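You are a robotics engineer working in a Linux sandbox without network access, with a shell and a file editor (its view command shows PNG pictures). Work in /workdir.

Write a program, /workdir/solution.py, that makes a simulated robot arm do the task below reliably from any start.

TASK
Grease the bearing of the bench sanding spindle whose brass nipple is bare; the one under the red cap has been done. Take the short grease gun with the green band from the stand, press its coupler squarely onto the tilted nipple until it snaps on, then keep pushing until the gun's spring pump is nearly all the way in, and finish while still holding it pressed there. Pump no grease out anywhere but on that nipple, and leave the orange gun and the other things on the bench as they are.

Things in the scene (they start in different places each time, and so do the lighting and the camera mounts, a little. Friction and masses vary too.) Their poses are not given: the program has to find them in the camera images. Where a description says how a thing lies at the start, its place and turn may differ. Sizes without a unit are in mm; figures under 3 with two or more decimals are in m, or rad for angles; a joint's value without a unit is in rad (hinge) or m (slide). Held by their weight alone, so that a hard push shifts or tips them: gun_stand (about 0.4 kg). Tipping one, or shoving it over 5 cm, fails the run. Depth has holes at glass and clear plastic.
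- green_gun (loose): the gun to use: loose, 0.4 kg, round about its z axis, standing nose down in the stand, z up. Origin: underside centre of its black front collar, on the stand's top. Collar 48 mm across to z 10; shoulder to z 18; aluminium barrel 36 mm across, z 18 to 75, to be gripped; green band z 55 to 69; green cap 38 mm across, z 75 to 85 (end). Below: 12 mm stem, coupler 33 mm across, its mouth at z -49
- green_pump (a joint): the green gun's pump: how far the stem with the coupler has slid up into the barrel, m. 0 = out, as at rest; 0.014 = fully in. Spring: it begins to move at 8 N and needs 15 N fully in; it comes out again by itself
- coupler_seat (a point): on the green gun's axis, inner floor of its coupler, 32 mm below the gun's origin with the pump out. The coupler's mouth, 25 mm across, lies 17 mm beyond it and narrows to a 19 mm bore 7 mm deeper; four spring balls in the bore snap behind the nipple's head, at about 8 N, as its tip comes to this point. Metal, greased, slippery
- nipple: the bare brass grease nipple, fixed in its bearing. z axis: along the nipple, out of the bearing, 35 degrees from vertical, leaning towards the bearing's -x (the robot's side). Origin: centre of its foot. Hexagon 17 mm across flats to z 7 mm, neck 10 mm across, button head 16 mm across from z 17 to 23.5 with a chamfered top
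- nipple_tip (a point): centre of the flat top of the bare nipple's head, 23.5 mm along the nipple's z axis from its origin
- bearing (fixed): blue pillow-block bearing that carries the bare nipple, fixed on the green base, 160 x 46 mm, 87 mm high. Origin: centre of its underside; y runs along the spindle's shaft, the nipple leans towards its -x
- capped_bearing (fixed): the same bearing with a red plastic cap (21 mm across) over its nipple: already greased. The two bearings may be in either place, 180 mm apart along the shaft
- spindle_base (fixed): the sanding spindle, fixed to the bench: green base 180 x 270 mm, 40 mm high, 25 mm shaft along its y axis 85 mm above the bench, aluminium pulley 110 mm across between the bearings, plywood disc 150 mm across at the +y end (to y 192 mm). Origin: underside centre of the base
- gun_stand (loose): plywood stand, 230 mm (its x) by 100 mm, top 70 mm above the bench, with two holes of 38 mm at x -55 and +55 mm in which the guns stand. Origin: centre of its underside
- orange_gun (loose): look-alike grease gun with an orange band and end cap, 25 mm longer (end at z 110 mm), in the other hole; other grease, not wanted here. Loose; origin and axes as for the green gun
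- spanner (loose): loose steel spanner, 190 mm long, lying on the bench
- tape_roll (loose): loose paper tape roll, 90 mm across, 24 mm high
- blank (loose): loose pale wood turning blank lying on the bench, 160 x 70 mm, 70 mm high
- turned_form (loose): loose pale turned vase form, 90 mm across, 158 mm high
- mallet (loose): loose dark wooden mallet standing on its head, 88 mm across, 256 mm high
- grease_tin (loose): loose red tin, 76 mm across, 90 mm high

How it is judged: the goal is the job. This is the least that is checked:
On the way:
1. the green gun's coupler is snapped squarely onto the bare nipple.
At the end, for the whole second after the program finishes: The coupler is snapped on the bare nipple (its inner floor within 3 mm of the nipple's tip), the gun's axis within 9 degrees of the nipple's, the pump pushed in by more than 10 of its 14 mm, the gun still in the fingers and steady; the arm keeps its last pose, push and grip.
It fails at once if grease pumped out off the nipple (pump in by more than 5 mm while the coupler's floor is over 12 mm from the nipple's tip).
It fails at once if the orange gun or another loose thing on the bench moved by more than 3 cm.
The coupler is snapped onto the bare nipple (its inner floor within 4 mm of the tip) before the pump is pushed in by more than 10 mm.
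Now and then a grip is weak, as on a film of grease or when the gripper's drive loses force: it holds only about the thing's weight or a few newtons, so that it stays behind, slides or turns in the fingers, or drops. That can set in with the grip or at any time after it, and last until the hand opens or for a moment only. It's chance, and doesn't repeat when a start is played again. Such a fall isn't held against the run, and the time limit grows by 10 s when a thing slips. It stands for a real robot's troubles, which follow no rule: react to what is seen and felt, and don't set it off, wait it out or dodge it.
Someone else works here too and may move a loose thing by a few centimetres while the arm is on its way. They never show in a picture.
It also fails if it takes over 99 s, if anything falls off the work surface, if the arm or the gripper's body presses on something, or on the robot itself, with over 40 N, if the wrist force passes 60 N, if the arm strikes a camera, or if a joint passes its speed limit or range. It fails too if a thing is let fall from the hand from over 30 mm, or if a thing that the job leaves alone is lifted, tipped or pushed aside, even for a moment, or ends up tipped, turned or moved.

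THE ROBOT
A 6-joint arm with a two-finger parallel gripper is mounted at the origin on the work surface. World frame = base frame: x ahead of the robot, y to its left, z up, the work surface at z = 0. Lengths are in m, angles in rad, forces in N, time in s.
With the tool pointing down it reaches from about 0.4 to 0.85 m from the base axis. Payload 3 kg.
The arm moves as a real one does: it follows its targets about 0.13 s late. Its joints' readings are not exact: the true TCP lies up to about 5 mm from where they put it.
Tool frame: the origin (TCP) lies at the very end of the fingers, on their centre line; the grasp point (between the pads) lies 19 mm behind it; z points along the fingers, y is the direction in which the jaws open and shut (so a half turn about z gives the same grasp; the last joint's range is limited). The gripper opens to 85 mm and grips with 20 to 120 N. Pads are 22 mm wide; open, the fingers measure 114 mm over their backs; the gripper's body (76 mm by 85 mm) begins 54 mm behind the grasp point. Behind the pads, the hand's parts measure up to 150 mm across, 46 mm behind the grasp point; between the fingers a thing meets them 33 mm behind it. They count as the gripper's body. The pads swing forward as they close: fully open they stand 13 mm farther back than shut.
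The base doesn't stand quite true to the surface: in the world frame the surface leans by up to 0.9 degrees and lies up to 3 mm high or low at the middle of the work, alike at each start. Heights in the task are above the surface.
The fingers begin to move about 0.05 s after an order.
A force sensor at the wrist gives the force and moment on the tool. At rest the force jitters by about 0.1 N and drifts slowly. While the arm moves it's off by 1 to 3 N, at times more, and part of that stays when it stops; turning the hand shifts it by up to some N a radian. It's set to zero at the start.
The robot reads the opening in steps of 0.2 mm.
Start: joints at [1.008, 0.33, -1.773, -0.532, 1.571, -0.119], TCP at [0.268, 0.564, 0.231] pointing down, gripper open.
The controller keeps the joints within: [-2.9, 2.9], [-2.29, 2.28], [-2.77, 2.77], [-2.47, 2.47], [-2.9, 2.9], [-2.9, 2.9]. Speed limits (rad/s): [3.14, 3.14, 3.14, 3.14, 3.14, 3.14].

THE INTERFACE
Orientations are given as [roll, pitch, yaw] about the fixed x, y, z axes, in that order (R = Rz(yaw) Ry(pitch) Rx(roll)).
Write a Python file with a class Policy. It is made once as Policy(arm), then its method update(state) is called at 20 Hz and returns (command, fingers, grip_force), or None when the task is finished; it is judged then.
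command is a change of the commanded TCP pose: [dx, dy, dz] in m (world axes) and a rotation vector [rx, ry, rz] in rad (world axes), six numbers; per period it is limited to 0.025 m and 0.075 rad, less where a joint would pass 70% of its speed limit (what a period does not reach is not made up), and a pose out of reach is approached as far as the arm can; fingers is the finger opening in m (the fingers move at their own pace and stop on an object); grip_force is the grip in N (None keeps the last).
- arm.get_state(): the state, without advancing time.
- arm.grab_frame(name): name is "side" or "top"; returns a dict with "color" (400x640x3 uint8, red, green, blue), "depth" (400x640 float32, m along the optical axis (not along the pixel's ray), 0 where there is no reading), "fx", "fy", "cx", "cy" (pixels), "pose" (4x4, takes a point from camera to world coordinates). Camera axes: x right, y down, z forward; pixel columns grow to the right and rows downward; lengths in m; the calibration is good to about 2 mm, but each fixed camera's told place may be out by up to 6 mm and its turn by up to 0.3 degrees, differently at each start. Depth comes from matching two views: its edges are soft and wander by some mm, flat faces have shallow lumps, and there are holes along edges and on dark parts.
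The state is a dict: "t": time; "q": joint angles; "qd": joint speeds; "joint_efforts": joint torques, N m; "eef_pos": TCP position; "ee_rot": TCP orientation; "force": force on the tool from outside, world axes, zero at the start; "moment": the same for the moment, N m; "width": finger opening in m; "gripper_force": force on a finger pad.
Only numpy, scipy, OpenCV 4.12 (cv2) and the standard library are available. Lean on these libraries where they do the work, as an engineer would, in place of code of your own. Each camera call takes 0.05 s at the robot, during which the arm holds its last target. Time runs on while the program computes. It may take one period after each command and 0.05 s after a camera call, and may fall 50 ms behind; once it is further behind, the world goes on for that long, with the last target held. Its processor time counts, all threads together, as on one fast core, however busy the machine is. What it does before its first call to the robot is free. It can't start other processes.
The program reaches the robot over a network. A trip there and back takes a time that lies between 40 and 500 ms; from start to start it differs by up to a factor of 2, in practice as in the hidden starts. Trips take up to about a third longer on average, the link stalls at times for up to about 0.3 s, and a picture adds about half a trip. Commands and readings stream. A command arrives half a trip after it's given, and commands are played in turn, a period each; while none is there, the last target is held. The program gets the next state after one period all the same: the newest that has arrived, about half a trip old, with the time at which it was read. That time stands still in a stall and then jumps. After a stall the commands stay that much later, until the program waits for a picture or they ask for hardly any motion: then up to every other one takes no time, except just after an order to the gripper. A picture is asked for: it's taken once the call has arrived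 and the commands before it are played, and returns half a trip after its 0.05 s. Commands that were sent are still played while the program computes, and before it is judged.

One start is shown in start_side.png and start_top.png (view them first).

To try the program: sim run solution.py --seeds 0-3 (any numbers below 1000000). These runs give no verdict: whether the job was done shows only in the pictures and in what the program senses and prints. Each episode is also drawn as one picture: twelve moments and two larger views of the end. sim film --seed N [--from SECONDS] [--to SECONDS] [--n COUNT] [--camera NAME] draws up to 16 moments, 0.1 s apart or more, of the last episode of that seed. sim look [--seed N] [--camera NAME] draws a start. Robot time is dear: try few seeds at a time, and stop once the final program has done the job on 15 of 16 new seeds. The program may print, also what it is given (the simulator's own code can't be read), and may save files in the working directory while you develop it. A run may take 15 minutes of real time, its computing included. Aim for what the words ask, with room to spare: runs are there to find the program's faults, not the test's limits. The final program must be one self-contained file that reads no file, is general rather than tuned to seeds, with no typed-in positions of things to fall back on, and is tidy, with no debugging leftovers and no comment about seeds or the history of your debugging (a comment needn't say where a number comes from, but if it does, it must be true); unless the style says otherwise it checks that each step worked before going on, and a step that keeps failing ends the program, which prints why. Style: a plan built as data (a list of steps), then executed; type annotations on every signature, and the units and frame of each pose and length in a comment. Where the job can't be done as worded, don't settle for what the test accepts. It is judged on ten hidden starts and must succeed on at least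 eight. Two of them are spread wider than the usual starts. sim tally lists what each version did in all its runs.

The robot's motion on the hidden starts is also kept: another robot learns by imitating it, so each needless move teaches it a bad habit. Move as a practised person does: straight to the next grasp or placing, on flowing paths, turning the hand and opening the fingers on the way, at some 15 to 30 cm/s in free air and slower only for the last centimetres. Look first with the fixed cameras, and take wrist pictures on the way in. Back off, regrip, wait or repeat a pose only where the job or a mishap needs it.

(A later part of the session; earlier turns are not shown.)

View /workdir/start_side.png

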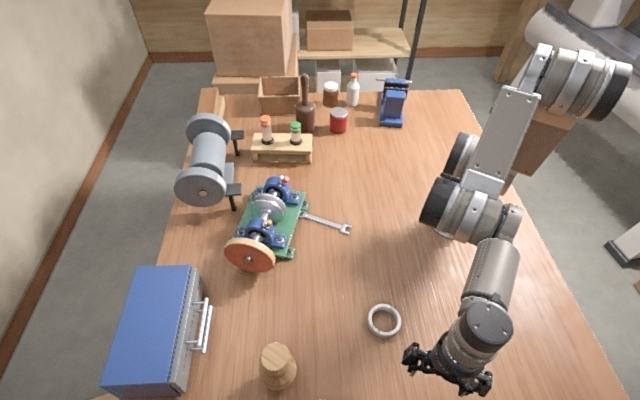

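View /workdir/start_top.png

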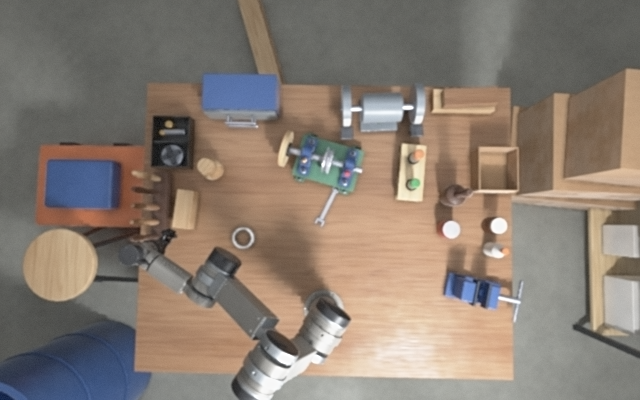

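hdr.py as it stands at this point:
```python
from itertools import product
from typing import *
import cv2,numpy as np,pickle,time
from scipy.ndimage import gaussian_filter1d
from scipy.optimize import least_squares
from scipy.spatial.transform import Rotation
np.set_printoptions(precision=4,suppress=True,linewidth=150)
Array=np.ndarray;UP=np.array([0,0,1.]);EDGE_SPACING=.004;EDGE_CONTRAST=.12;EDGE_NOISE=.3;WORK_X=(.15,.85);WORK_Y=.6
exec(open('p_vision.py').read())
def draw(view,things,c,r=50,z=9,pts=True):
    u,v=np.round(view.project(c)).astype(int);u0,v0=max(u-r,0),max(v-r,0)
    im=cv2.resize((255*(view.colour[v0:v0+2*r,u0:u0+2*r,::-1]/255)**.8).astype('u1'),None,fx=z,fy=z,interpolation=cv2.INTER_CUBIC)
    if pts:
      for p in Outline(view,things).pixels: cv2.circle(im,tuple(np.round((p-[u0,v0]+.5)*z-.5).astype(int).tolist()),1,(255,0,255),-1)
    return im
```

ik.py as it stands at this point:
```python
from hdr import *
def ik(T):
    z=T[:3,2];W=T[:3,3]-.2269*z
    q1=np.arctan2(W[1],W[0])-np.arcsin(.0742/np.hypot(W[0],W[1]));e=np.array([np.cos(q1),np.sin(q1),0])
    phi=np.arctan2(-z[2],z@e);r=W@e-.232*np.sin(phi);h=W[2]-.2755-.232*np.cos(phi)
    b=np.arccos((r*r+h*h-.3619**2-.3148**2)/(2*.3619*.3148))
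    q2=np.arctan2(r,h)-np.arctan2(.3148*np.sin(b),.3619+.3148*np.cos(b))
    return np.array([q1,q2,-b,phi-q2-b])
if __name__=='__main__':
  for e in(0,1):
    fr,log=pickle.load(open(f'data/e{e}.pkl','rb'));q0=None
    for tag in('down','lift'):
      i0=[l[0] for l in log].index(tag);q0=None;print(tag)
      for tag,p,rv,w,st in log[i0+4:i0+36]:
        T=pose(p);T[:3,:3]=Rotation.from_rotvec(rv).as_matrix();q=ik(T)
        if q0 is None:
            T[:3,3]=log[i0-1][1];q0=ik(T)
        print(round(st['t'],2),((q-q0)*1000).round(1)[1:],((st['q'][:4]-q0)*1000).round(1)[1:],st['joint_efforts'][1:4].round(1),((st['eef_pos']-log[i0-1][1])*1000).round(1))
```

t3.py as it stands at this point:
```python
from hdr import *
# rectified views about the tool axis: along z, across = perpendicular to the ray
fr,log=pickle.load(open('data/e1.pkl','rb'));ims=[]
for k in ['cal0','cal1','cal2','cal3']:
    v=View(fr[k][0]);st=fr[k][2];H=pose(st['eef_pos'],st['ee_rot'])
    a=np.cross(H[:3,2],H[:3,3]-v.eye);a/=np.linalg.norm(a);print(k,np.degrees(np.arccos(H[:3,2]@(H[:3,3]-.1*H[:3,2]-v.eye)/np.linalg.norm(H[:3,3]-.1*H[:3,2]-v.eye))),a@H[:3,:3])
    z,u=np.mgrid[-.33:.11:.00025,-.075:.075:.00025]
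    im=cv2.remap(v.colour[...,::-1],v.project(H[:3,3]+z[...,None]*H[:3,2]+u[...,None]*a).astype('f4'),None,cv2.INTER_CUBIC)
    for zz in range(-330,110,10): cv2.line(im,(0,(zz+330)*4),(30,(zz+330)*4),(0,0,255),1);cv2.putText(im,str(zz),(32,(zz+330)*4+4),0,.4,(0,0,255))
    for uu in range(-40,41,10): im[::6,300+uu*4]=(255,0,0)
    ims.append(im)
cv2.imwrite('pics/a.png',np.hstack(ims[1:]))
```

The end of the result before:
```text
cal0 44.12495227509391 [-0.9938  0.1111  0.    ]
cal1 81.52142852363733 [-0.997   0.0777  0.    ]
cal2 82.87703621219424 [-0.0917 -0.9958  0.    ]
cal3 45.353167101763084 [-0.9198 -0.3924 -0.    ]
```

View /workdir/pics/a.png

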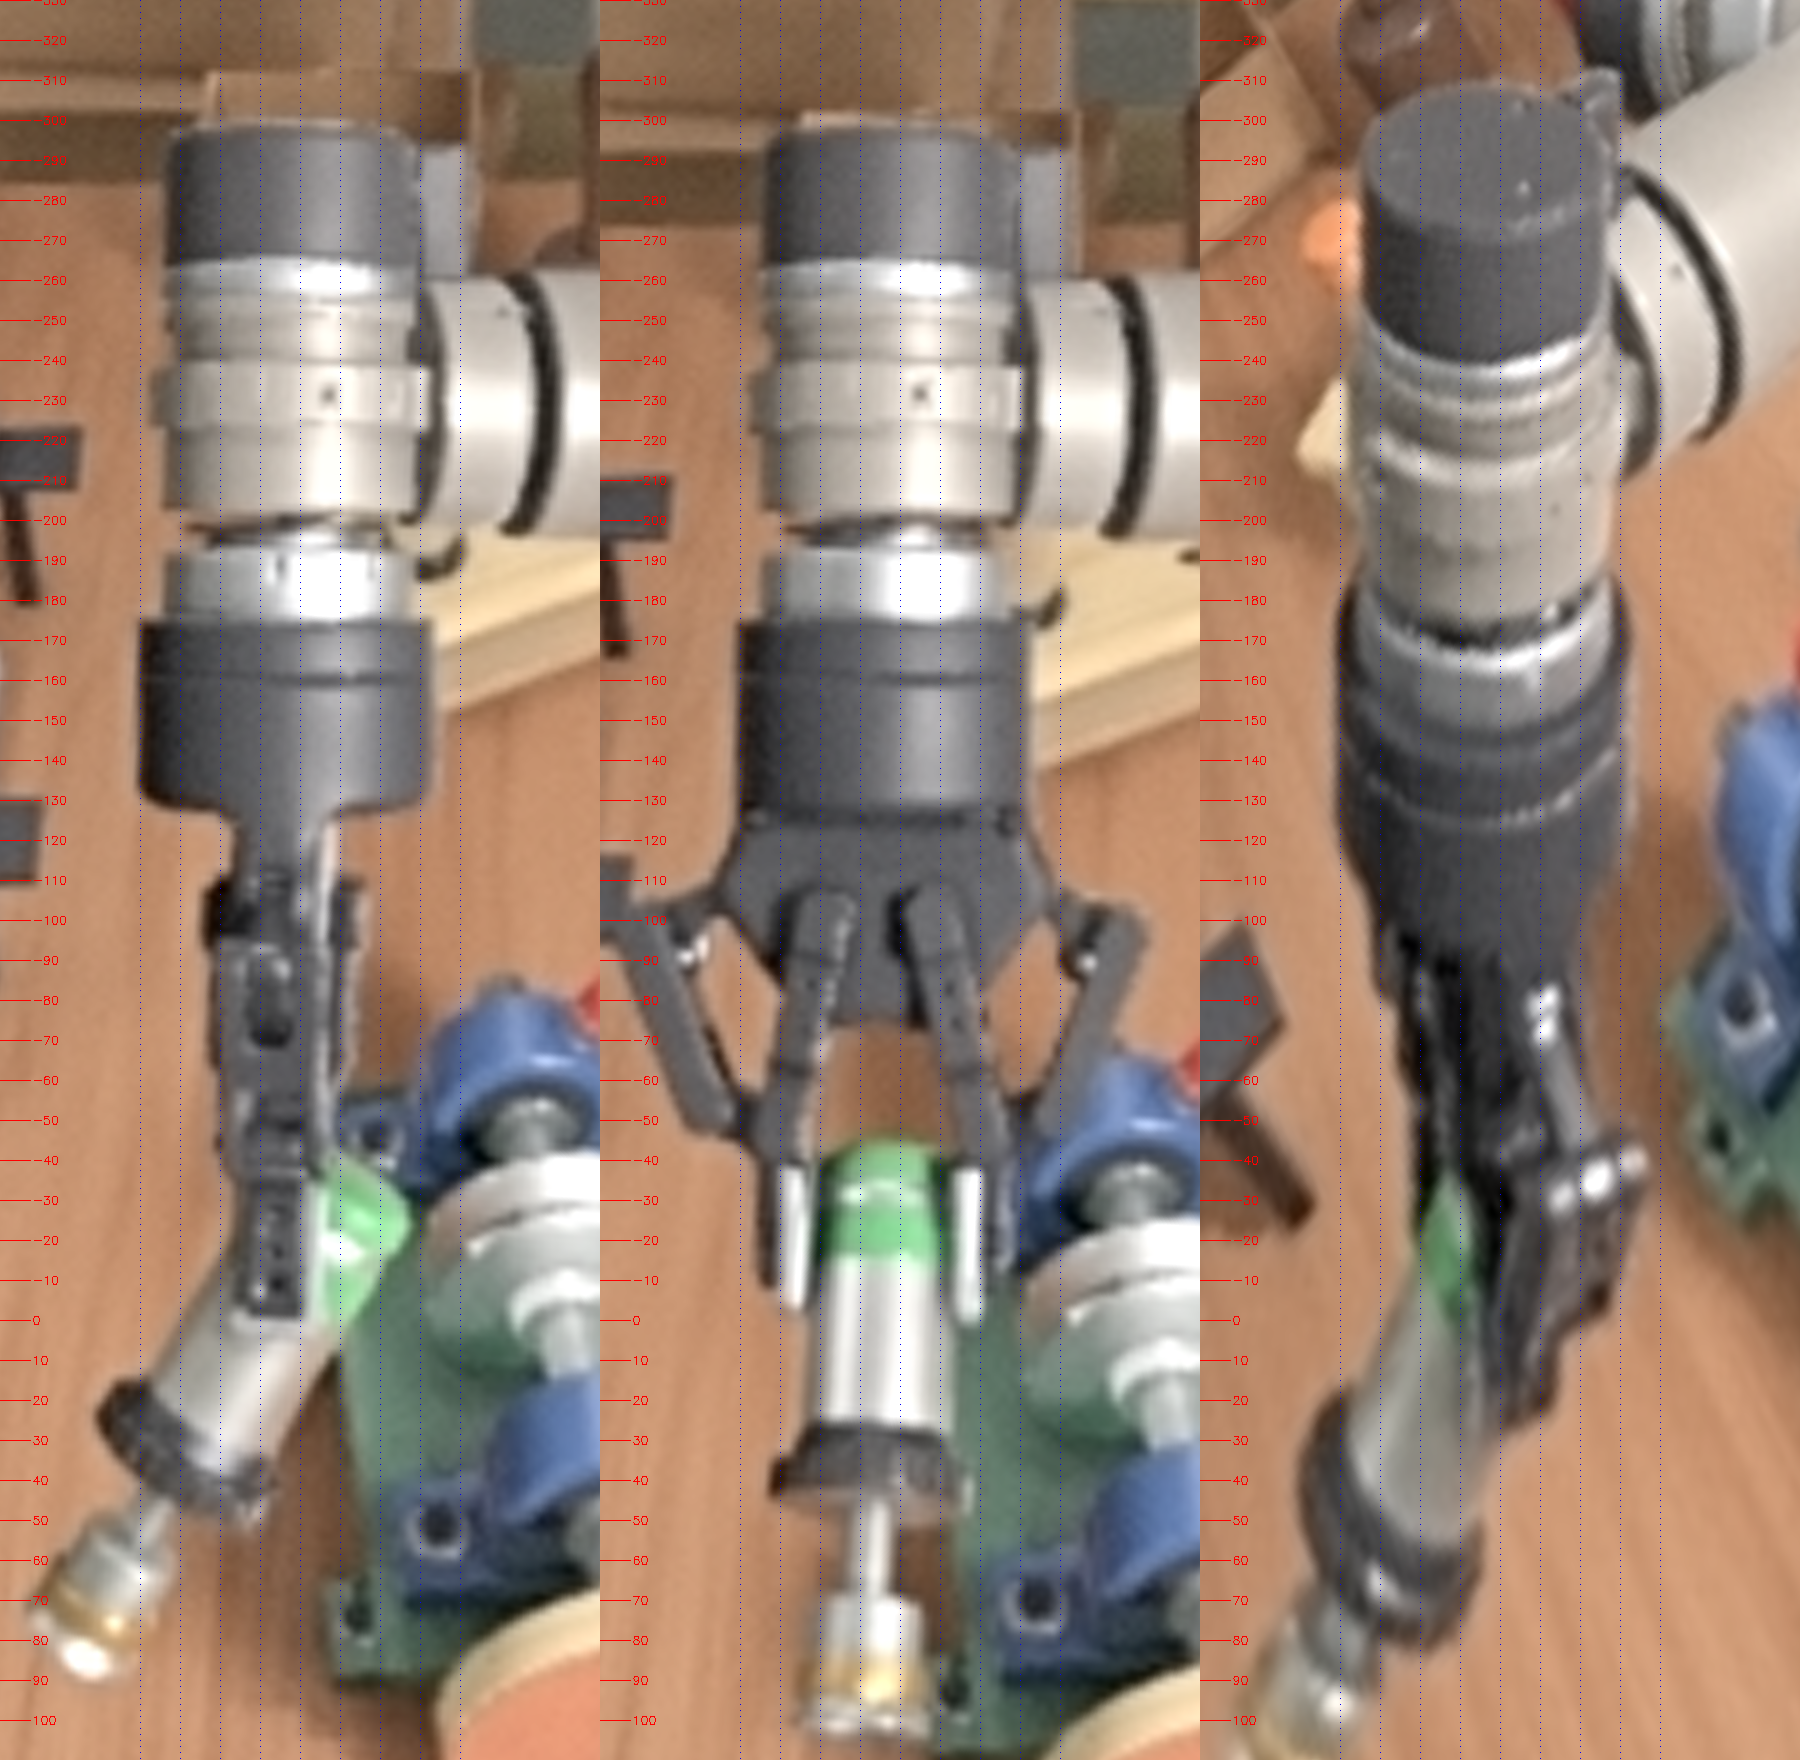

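```bash
cd /workdir; cat > p_head.py <<'E'
"""Takes the green grease gun from its stand, snaps it onto the bare nipple and holds its pump pressed in.

Lengths are in m, angles in rad, forces in N. A pose is a 4x4 matrix; poses and vectors are in the world frame
unless a comment names another. The cameras' and the arm's errors are each larger than the coupler's mouth allows,
so the hand is measured against its target in the same pictures, and the last millimetres are felt.
"""
from __future__ import annotations

from collections import deque
from collections.abc import Callable, Iterator, Sequence
from dataclasses import dataclass
from itertools import product
from typing import Any

import cv2
import numpy as np
from scipy.interpolate import BSpline
from scipy.ndimage import gaussian_filter1d
from scipy.optimize import least_squares
from scipy.spatial.transform import Rotation

Array = np.ndarray
Ticks = Iterator[None]  # an activity; it yields once in each control period
UP = np.array([0.0, 0.0, 1.0])
PERIOD = 0.05  # s

# Vision
WORK_X, WORK_Y = (0.15, 0.85), 0.6  # m, world: the part of the bench that is searched
EDGE_SPACING = 0.004  # m between a model's edge points
EDGE_CONTRAST = 0.12  # log colour per pixel at which an edge counts half
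EDGE_NOISE = 0.3  # pixels
DEPTH_NOISE = 0.003  # m
MIN_SUPPORT = 0.3  # least edge support of a fit that is believed

# Arm: m
SHOULDER_HEIGHT, SIDE_OFFSET, UPPER_ARM, FOREARM, WRIST_LINK, TOOL_LENGTH = 0.2755, 0.0742, 0.3619, 0.3148, 0.232, 0.2269
ELBOW_RANGE = (0.45, 2.6)  # rad of bend that plans keep to
FREE_SPEED, NEAR_SPEED, ACCELERATION = 0.28, 0.1, 0.6  # m/s, m/s, m/s^2
TURN_SPEED, JOINT_SPEED = 0.9, 1.4  # rad/s

# Hand
PAD_CENTRE = 0.019  # m behind the TCP
OPENING, GRIP_FORCE = 0.068, 70.0  # m, N
HELD_WIDTH = (0.031, 0.041)  # m: openings that mean the barrel is between the pads

# Gun: m along its z axis
MOUTH_Z, GRIP_Z, END_Z = -0.049, 0.056, 0.085
BORE_DEPTH = 0.017  # m from the coupler's mouth to its floor
PUMP_PRELOAD, PUMP_RATE, PUMP_GOAL = 8.0, 500.0, 0.0123  # N, N/m, m
STAND_HEIGHT = 0.07  # m above the bench

# Spindle
NIPPLE_TILT = np.radians(35)
BEARING_Y, SHAFT_Z, HOUSING_RADIUS, NIPPLE_LENGTH = 0.09, 0.085, 0.042, 0.0235  # m, spindle's frame
STANDOFF = 0.025  # m from the nipple's tip to the coupler's mouth when the two are sighted


class StepFailed(Exception):
    """A step's check did not pass."""


class GunLost(StepFailed):
    """The gun is no longer between the fingers."""


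class GunSlipped(StepFailed):
    """The gun is between the fingers, but they do not hold it firmly."""


E
cat > p_models.py <<'E'


# ---------------------------------------------------------------- models of the things, and finding them
def nipple_frame(end: int, height: float) -> Array:
    """Pose in the spindle's frame, a height (m) up the nipple of the bearing at its +y (1) or -y (-1) end."""
    return pose((0, end * BEARING_Y, SHAFT_Z), (0, -NIPPLE_TILT, 0)) @ pose((0, 0, HOUSING_RADIUS + height))


def spindle_model() -> list[Solid]:
    shaft = pose((0, 0, SHAFT_Z), (-np.pi / 2, 0, 0))
    solids = [box(0.18, 0.27, 0.039, 0.04), cylinder(0.15, 0.174, 0.192, shaft), cylinder(0.11, -0.015, 0.015, shaft),
              cylinder(0.03, -0.14, 0.174, shaft, drawn=False)]
    for end in (-1, 1):
        y = end * BEARING_Y
        solids += [box(0.16, 0.046, 0.04, 0.056, pose((0, y, 0))), cylinder(2 * HOUSING_RADIUS, y - 0.018, y + 0.018, shaft),
                   cylinder(0.024, 0, 0.028, nipple_frame(end, 0), drawn=False)]
    return solids


def hand_model(opening: float) -> list[Solid]:
    """Wrist and gripper in the tool's frame, at an opening (m)."""
    back = 0.013 * (opening / 0.085) ** 2.5  # the pads swing back as they open
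    solids = [cylinder(0.062, -0.292, -0.261), cylinder(0.0615, -0.261, -0.173), cylinder(0.074, -0.173, -0.129),
              box(0.036, 0.13, -0.129, -0.07, drawn=False)]
    for side in (-1, 1):
        solids += [box(0.022, 0.012, -0.038 - back, -back, pose((0, side * (opening / 2 + 0.006), 0))),
                   box(0.034, 0.036, -0.07, -0.038 - back, pose((0, side * (opening / 2 + 0.018), 0)), drawn=False)]
    return solids


SPINDLE = spindle_model()
GUN_BODY = [cylinder(0.048, 0, 0.01), cylinder(0.038, 0.01, 0.018), cylinder(0.036, 0.018, 0.055),
            cylinder(0.036, 0.055, 0.075), cylinder(0.038, 0.075, END_Z)]
GUN = GUN_BODY + [cylinder(0.012, -0.024, 0), cylinder(0.027, -0.039, -0.024), cylinder(0.033, MOUTH_Z, -0.039)]
GREEN, BLUE = (42, 92), (102, 125)  # OpenCV hues


def largest_patch(mask: Array, least: int, what: str) -> Array:
    count, labels, stats, _ = cv2.connectedComponentsWithStats(mask.astype(np.uint8))
    if count < 2 or stats[1:, cv2.CC_STAT_AREA].max() < least:
        raise StepFailed(f"{what} is not to be seen")
    return labels == 1 + np.argmax(stats[1:, cv2.CC_STAT_AREA])


def guess_spindle(top: View) -> Array:
    """Rough x, y (m) and yaw of the spindle, from the blue bearings on its green base."""
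    base = top.on_bench & top.coloured(GREEN, 35) & (np.abs(top.height - 0.04) < 0.012)
    largest_patch(base, 40, "the spindle's base")
    near = np.linalg.norm(top.points[..., :2] - np.median(top.points[base][:, :2], axis=0), axis=-1) < 0.16
    blue = near & top.coloured(BLUE, 55) & (np.abs(top.height - 0.12) < 0.02)
    largest_patch(blue, 8, "a bearing")
    points = top.at_height(blue, 0.12)[:, :2].astype(np.float32)
    _, _, centres = cv2.kmeans(points, 2, None, (cv2.TERM_CRITERIA_MAX_ITER, 20, 0), 3, cv2.KMEANS_PP_CENTERS)
    shaft = np.diff(centres[np.argsort(centres[:, 1])], axis=0)[0]
    if abs(np.linalg.norm(shaft) - 2 * BEARING_Y) > 0.02:
        raise StepFailed("the two bearings are not to be seen")
    return np.r_[centres.mean(axis=0), np.arctan2(-shaft[0], shaft[1])].astype(float)


def fit_spindle(view: View, guess: Array) -> Array:
    """The spindle's x, y (m) and yaw in this camera's world."""
    def place(x: Array) -> Placed:
        return [(SPINDLE, view.standing(x[0], x[1], 0, x[2]))]

    found, support = refine([(view, place)], search(view, place, grid(guess, (0.018, 0.003), (0.018, 0.003), (0, 1))))
    if support < MIN_SUPPORT:
        raise StepFailed("the spindle's outline does not match the picture")
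    return found


def redness(view: View, point: Array) -> float:
    """By how much red exceeds green, less the excess of green over blue that brass has, about a world point."""
    red, green, blue = cv2.getRectSubPix(view.tone, (3, 3), tuple(view.project(point))).mean(axis=(0, 1))
    return float(red - 2 * green + blue)


def guess_standing_gun(view: View, middle: float) -> Array:
    """Rough x, y (m) of the green gun in the stand; middle is the height (m, gun's frame) of the green that shows."""
    green = view.coloured(GREEN, 50)
    core = largest_patch(green & view.on_bench & (np.abs(view.height - STAND_HEIGHT - 0.075) < 0.03), 8, "the green gun")
    whole = green & (cv2.dilate(core.astype(np.uint8), np.ones((5, 5))) > 0)
    return view.at_height(whole, STAND_HEIGHT + middle).mean(axis=0)[:2]


def fit_standing_gun(view: View, middle: float, others: Placed) -> Array:
    """Pose, in this camera's world, of the green gun in the stand."""
    def place(x: Array) -> Placed:
        return [(GUN_BODY, view.standing(x[0], x[1], STAND_HEIGHT))] + others

    guesses = grid(guess_standing_gun(view, middle), (0.006, 0.002), (0.01, 0.002))
    found, _ = refine([(view, place)], search(view, place, guesses))
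    return place(found)[0][1]


def wrist_depth_misfit(view: View, hand: Array) -> Callable[[Array], Array]:
    """For hand poses near this one: how far the depth readings lie off its round parts, in standard deviations."""
    local = apply(np.linalg.inv(hand), view.points[view.depth > 0][np.abs(view.points[view.depth > 0] - hand[:3, 3]).max(1) < 0.35])
    eye = apply(np.linalg.inv(hand), view.eye)
    radius = np.where(local[:, 2] > -0.18, 0.0365, 0.031)
    distance = np.hypot(local[:, 0], local[:, 1])
    facing = local[:, :2] @ eye[:2] / (distance * np.hypot(eye[0], eye[1])) > 0.75
    smooth = (np.abs(local[:, 2] + 0.15) < 0.014) | (np.abs(local[:, 2] + 0.275) < 0.01)
    keep = facing & smooth & (np.abs(distance - radius) < 0.012)
    points, radius = apply(hand, local[keep]), radius[keep]

    def misfit(candidate: Array) -> Array:
        return (np.linalg.norm(apply(np.linalg.inv(candidate), points)[:, :2], axis=1) - radius) / DEPTH_NOISE

    return misfit


def fit_hand(side: View, told: Array, opening: float) -> Array:
    """Pose of the hand in the side camera's world, given the pose that the joints tell."""
    model = hand_model(opening)

    def place(x: Array) -> Placed:
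        return [(model, moved(told, x))]

    across = grid(np.zeros(2), (0.016, 0.002), (0.016, 0.002)) @ side.pose[:3, :2].T
    shift = search(side, place, across)
    for _ in range(2):
        depth = wrist_depth_misfit(side, moved(told, shift))
        shift, support = refine([(side, place)], shift, lambda x: np.r_[depth(moved(told, x)), x / 0.008])
    if support < MIN_SUPPORT:
        raise StepFailed("the hand's outline does not match the picture")
    return moved(told, shift)


def slid(grip: Array, x: Array) -> Array:
    """The gun's pose in the tool's frame after it slid (m, tool x and z) and turned about the jaws' axis."""
    return pose((x[0], 0, x[1] - PAD_CENTRE), (0, x[2], 0)) @ pose((0, 0, PAD_CENTRE)) @ grip


def fit_held_gun(side: View, top: View, top_shift: Array, told: Array, opening: float, grip: Array) -> tuple[Array, Array]:
    """Pose of the hand in the side camera's world and of the gun in the tool's frame.

    top_shift (m) leads from the side camera's world to the top one's.
    """
    hand, model = fit_hand(side, told, opening), hand_model(opening)

    def place(x: Array, shift: Array = np.zeros(3)) -> Placed:
        frame = moved(hand @ pose(x[3:6], (x[6], x[7], 0)), shift)
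        return [(model, frame), (GUN, frame @ slid(grip, x[:3]))]

    depth = wrist_depth_misfit(side, hand)
    spread = np.array([0.005, 0.005, 0.03, 0.005, 0.005, 0.005, 0.001, 0.001])
    start = search(side, place, np.pad(grid(np.zeros(3), (0.004, 0.002), (0.008, 0.002), (0.06, 0.03)), ((0, 0), (0, 5))))
    found, _ = refine([(side, place), (top, lambda x: place(x, top_shift))], start,
                      lambda x: np.r_[depth(place(x)[0][1]), x / spread])
    return place(found)[0][1], slid(grip, found[:3])
E
cat > t4.py <<'E'
import pickle,sys,time
exec(open('p_head.py').read().replace('from __future__ import annotations',''));exec(open('p_vision.py').read());exec(open('p_models.py').read())
np.set_printoptions(precision=4,suppress=True,linewidth=170)
h=open('hdr.py').read();exec(h[h.index('def draw'):])
ims=[]
for e,be,zg,end in((0,0,.052,1),(1,30,.06,1)):
    fr,log=pickle.load(open(f'data/e{e}.pkl','rb'));t=time.process_time()
    S,T=View(fr['start'][0]),View(fr['start'][1]);xt=fit_spindle(T,guess_spindle(T));xs=fit_spindle(S,xt)
    PS,PT=S.standing(*xs[:2],0,xs[2]),T.standing(*xt[:2],0,xt[2]);print(xt,xs,time.process_time()-t)
    print([[redness(v,(P@nipple_frame(k,.022))[:3,3]) for k in(-1,1)] for v,P in((S,PS),(T,PT))])
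    n=(PS@nipple_frame(end,.0235))[:3,3];sh=(PT@nipple_frame(end,.0235))[:3,3]-n;print('shift',sh)
    print('gun',fit_standing_gun(S,.075,[])[:3,3],fit_standing_gun(T,.083,[])[:3,3])
    grip=pose((0,0,-.019),(np.pi,0,0))@pose(turn=(0,-np.radians(be),0))@pose((0,0,-zg))
    for k in list(fr)[1:]:
        v=View(fr[k][0],S.bench);st=fr[k][2];H=pose(st['eef_pos'],st['ee_rot']);t=time.process_time()
        if k=='pre':
            Hs=fit_hand(v,H,st['width']);G=fit_standing_gun(v,.075,[]);print(k,Hs[:3,3]-H[:3,3],'gun',G[:3,3],'in robot',G[:3,3]-Hs[:3,3]+H[:3,3],time.process_time()-t)
            ims.append(draw(v,[(hand_model(st['width']),Hs),(GUN_BODY,G)],H[:3,3]+[0,0,.06],60,6))
        elif k=='closed': print('grasp point',apply(H,np.array([0,0,-.019])))
        elif k!='at':
            tv=View(fr[k][1],T.bench);Hs,g=fit_held_gun(v,tv,sh,H,st['width'],grip);print(k,fit_hand(v,H,st['width'])[:3,3]-H[:3,3],Hs[:3,3]-H[:3,3],'mouth',apply(g,np.array([0,0,-.049])),g[:3,2],time.process_time()-t)
            if k=='hover':
                ims.append(draw(v,[(hand_model(st['width']),Hs),(GUN,Hs@g)],H[:3,3],45,8));ims.append(draw(tv,[(hand_model(st['width']),moved(Hs,sh)),(GUN,moved(Hs,sh)@g)],H[:3,3]+[0,0,.05],45,8))
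cv2.imwrite('pics/a.png',np.vstack([np.hstack(ims[:3]),np.hstack(ims[3:])]))
E
OMP_NUM_THREADS=1 python3 t4.py
```

View /workdir/pics/a.png

```text
[ 0.515   0.0593 -0.3436] [ 0.506   0.0601 -0.3429] 0.5959876550000003
[[0.2798161506652832, -0.12634801864624023], [0.39201927185058594, 0.0006418228149414062]]
shift [ 0.0086 -0.0007  0.0016]
gun [ 0.3394 -0.2433  0.0666] [ 0.3492 -0.2375  0.0679]
pre [-0.0009 -0.0017 -0.0005] gun [ 0.3396 -0.2439  0.0666] in robot [ 0.3405 -0.2422  0.0672] 0.3072287560000002
grasp point [ 0.3431 -0.2406  0.1202]
lifted [-0.0021 -0.0006 -0.0025] [-0.0038  0.0016 -0.0029] mouth [-0.0001  0.      0.08  ] [ 0.0358 -0.     -0.9994] 0.6347170100000001
hover [ 0.0022 -0.0011 -0.0015] [ 0.0037 -0.0013 -0.0007] mouth [-0.0039  0.      0.0805] [-0.0073 -0.     -1.    ] 0.6604137570000002
[0.4791 0.1355 0.158 ] [0.4791 0.136  0.1696] 0.4251394770000001
[[0.3863687515258789, -0.13861560821533203], [0.4209403991699219, 0.01669597625732422]]
shift [ 0.0006 -0.0004 -0.0127]
gun [ 0.4492 -0.3622  0.0803] [ 0.446 -0.364  0.065]
pre [0.0035 0.0069 0.0102] gun [ 0.4487 -0.3624  0.0803] in robot [ 0.4452 -0.3694  0.0701] 0.20474463600000004
grasp point [ 0.4476 -0.3691  0.1337]
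cal0 [0.0022 0.0034 0.0047] [0.0029 0.0047 0.0046] mouth [0.0516 0.     0.0793] [-0.4965 -0.     -0.868 ] 0.5939201239999994
cal1 [0.0019 0.0058 0.0057] [0.0023 0.0064 0.0063] mouth [0.052  0.     0.0776] [-0.5054 -0.     -0.8629] 0.6143829629999997
cal2 [0.0028 0.0039 0.0067] [0.0038 0.0052 0.0076] mouth [0.0529 0.     0.0794] [-0.4778 -0.     -0.8785] 0.6202541099999994
cal3 [0.003  0.0026 0.0051] [0.004  0.0035 0.0056] mouth [0.0505 0.     0.08  ] [-0.477  -0.     -0.8789] 0.6609337550000003
hover [0.0042 0.0041 0.007 ] [0.0057 0.0051 0.0055] mouth [0.0505 0.     0.0786] [-0.4772 -0.     -0.8788] 0.6264672300000003
```

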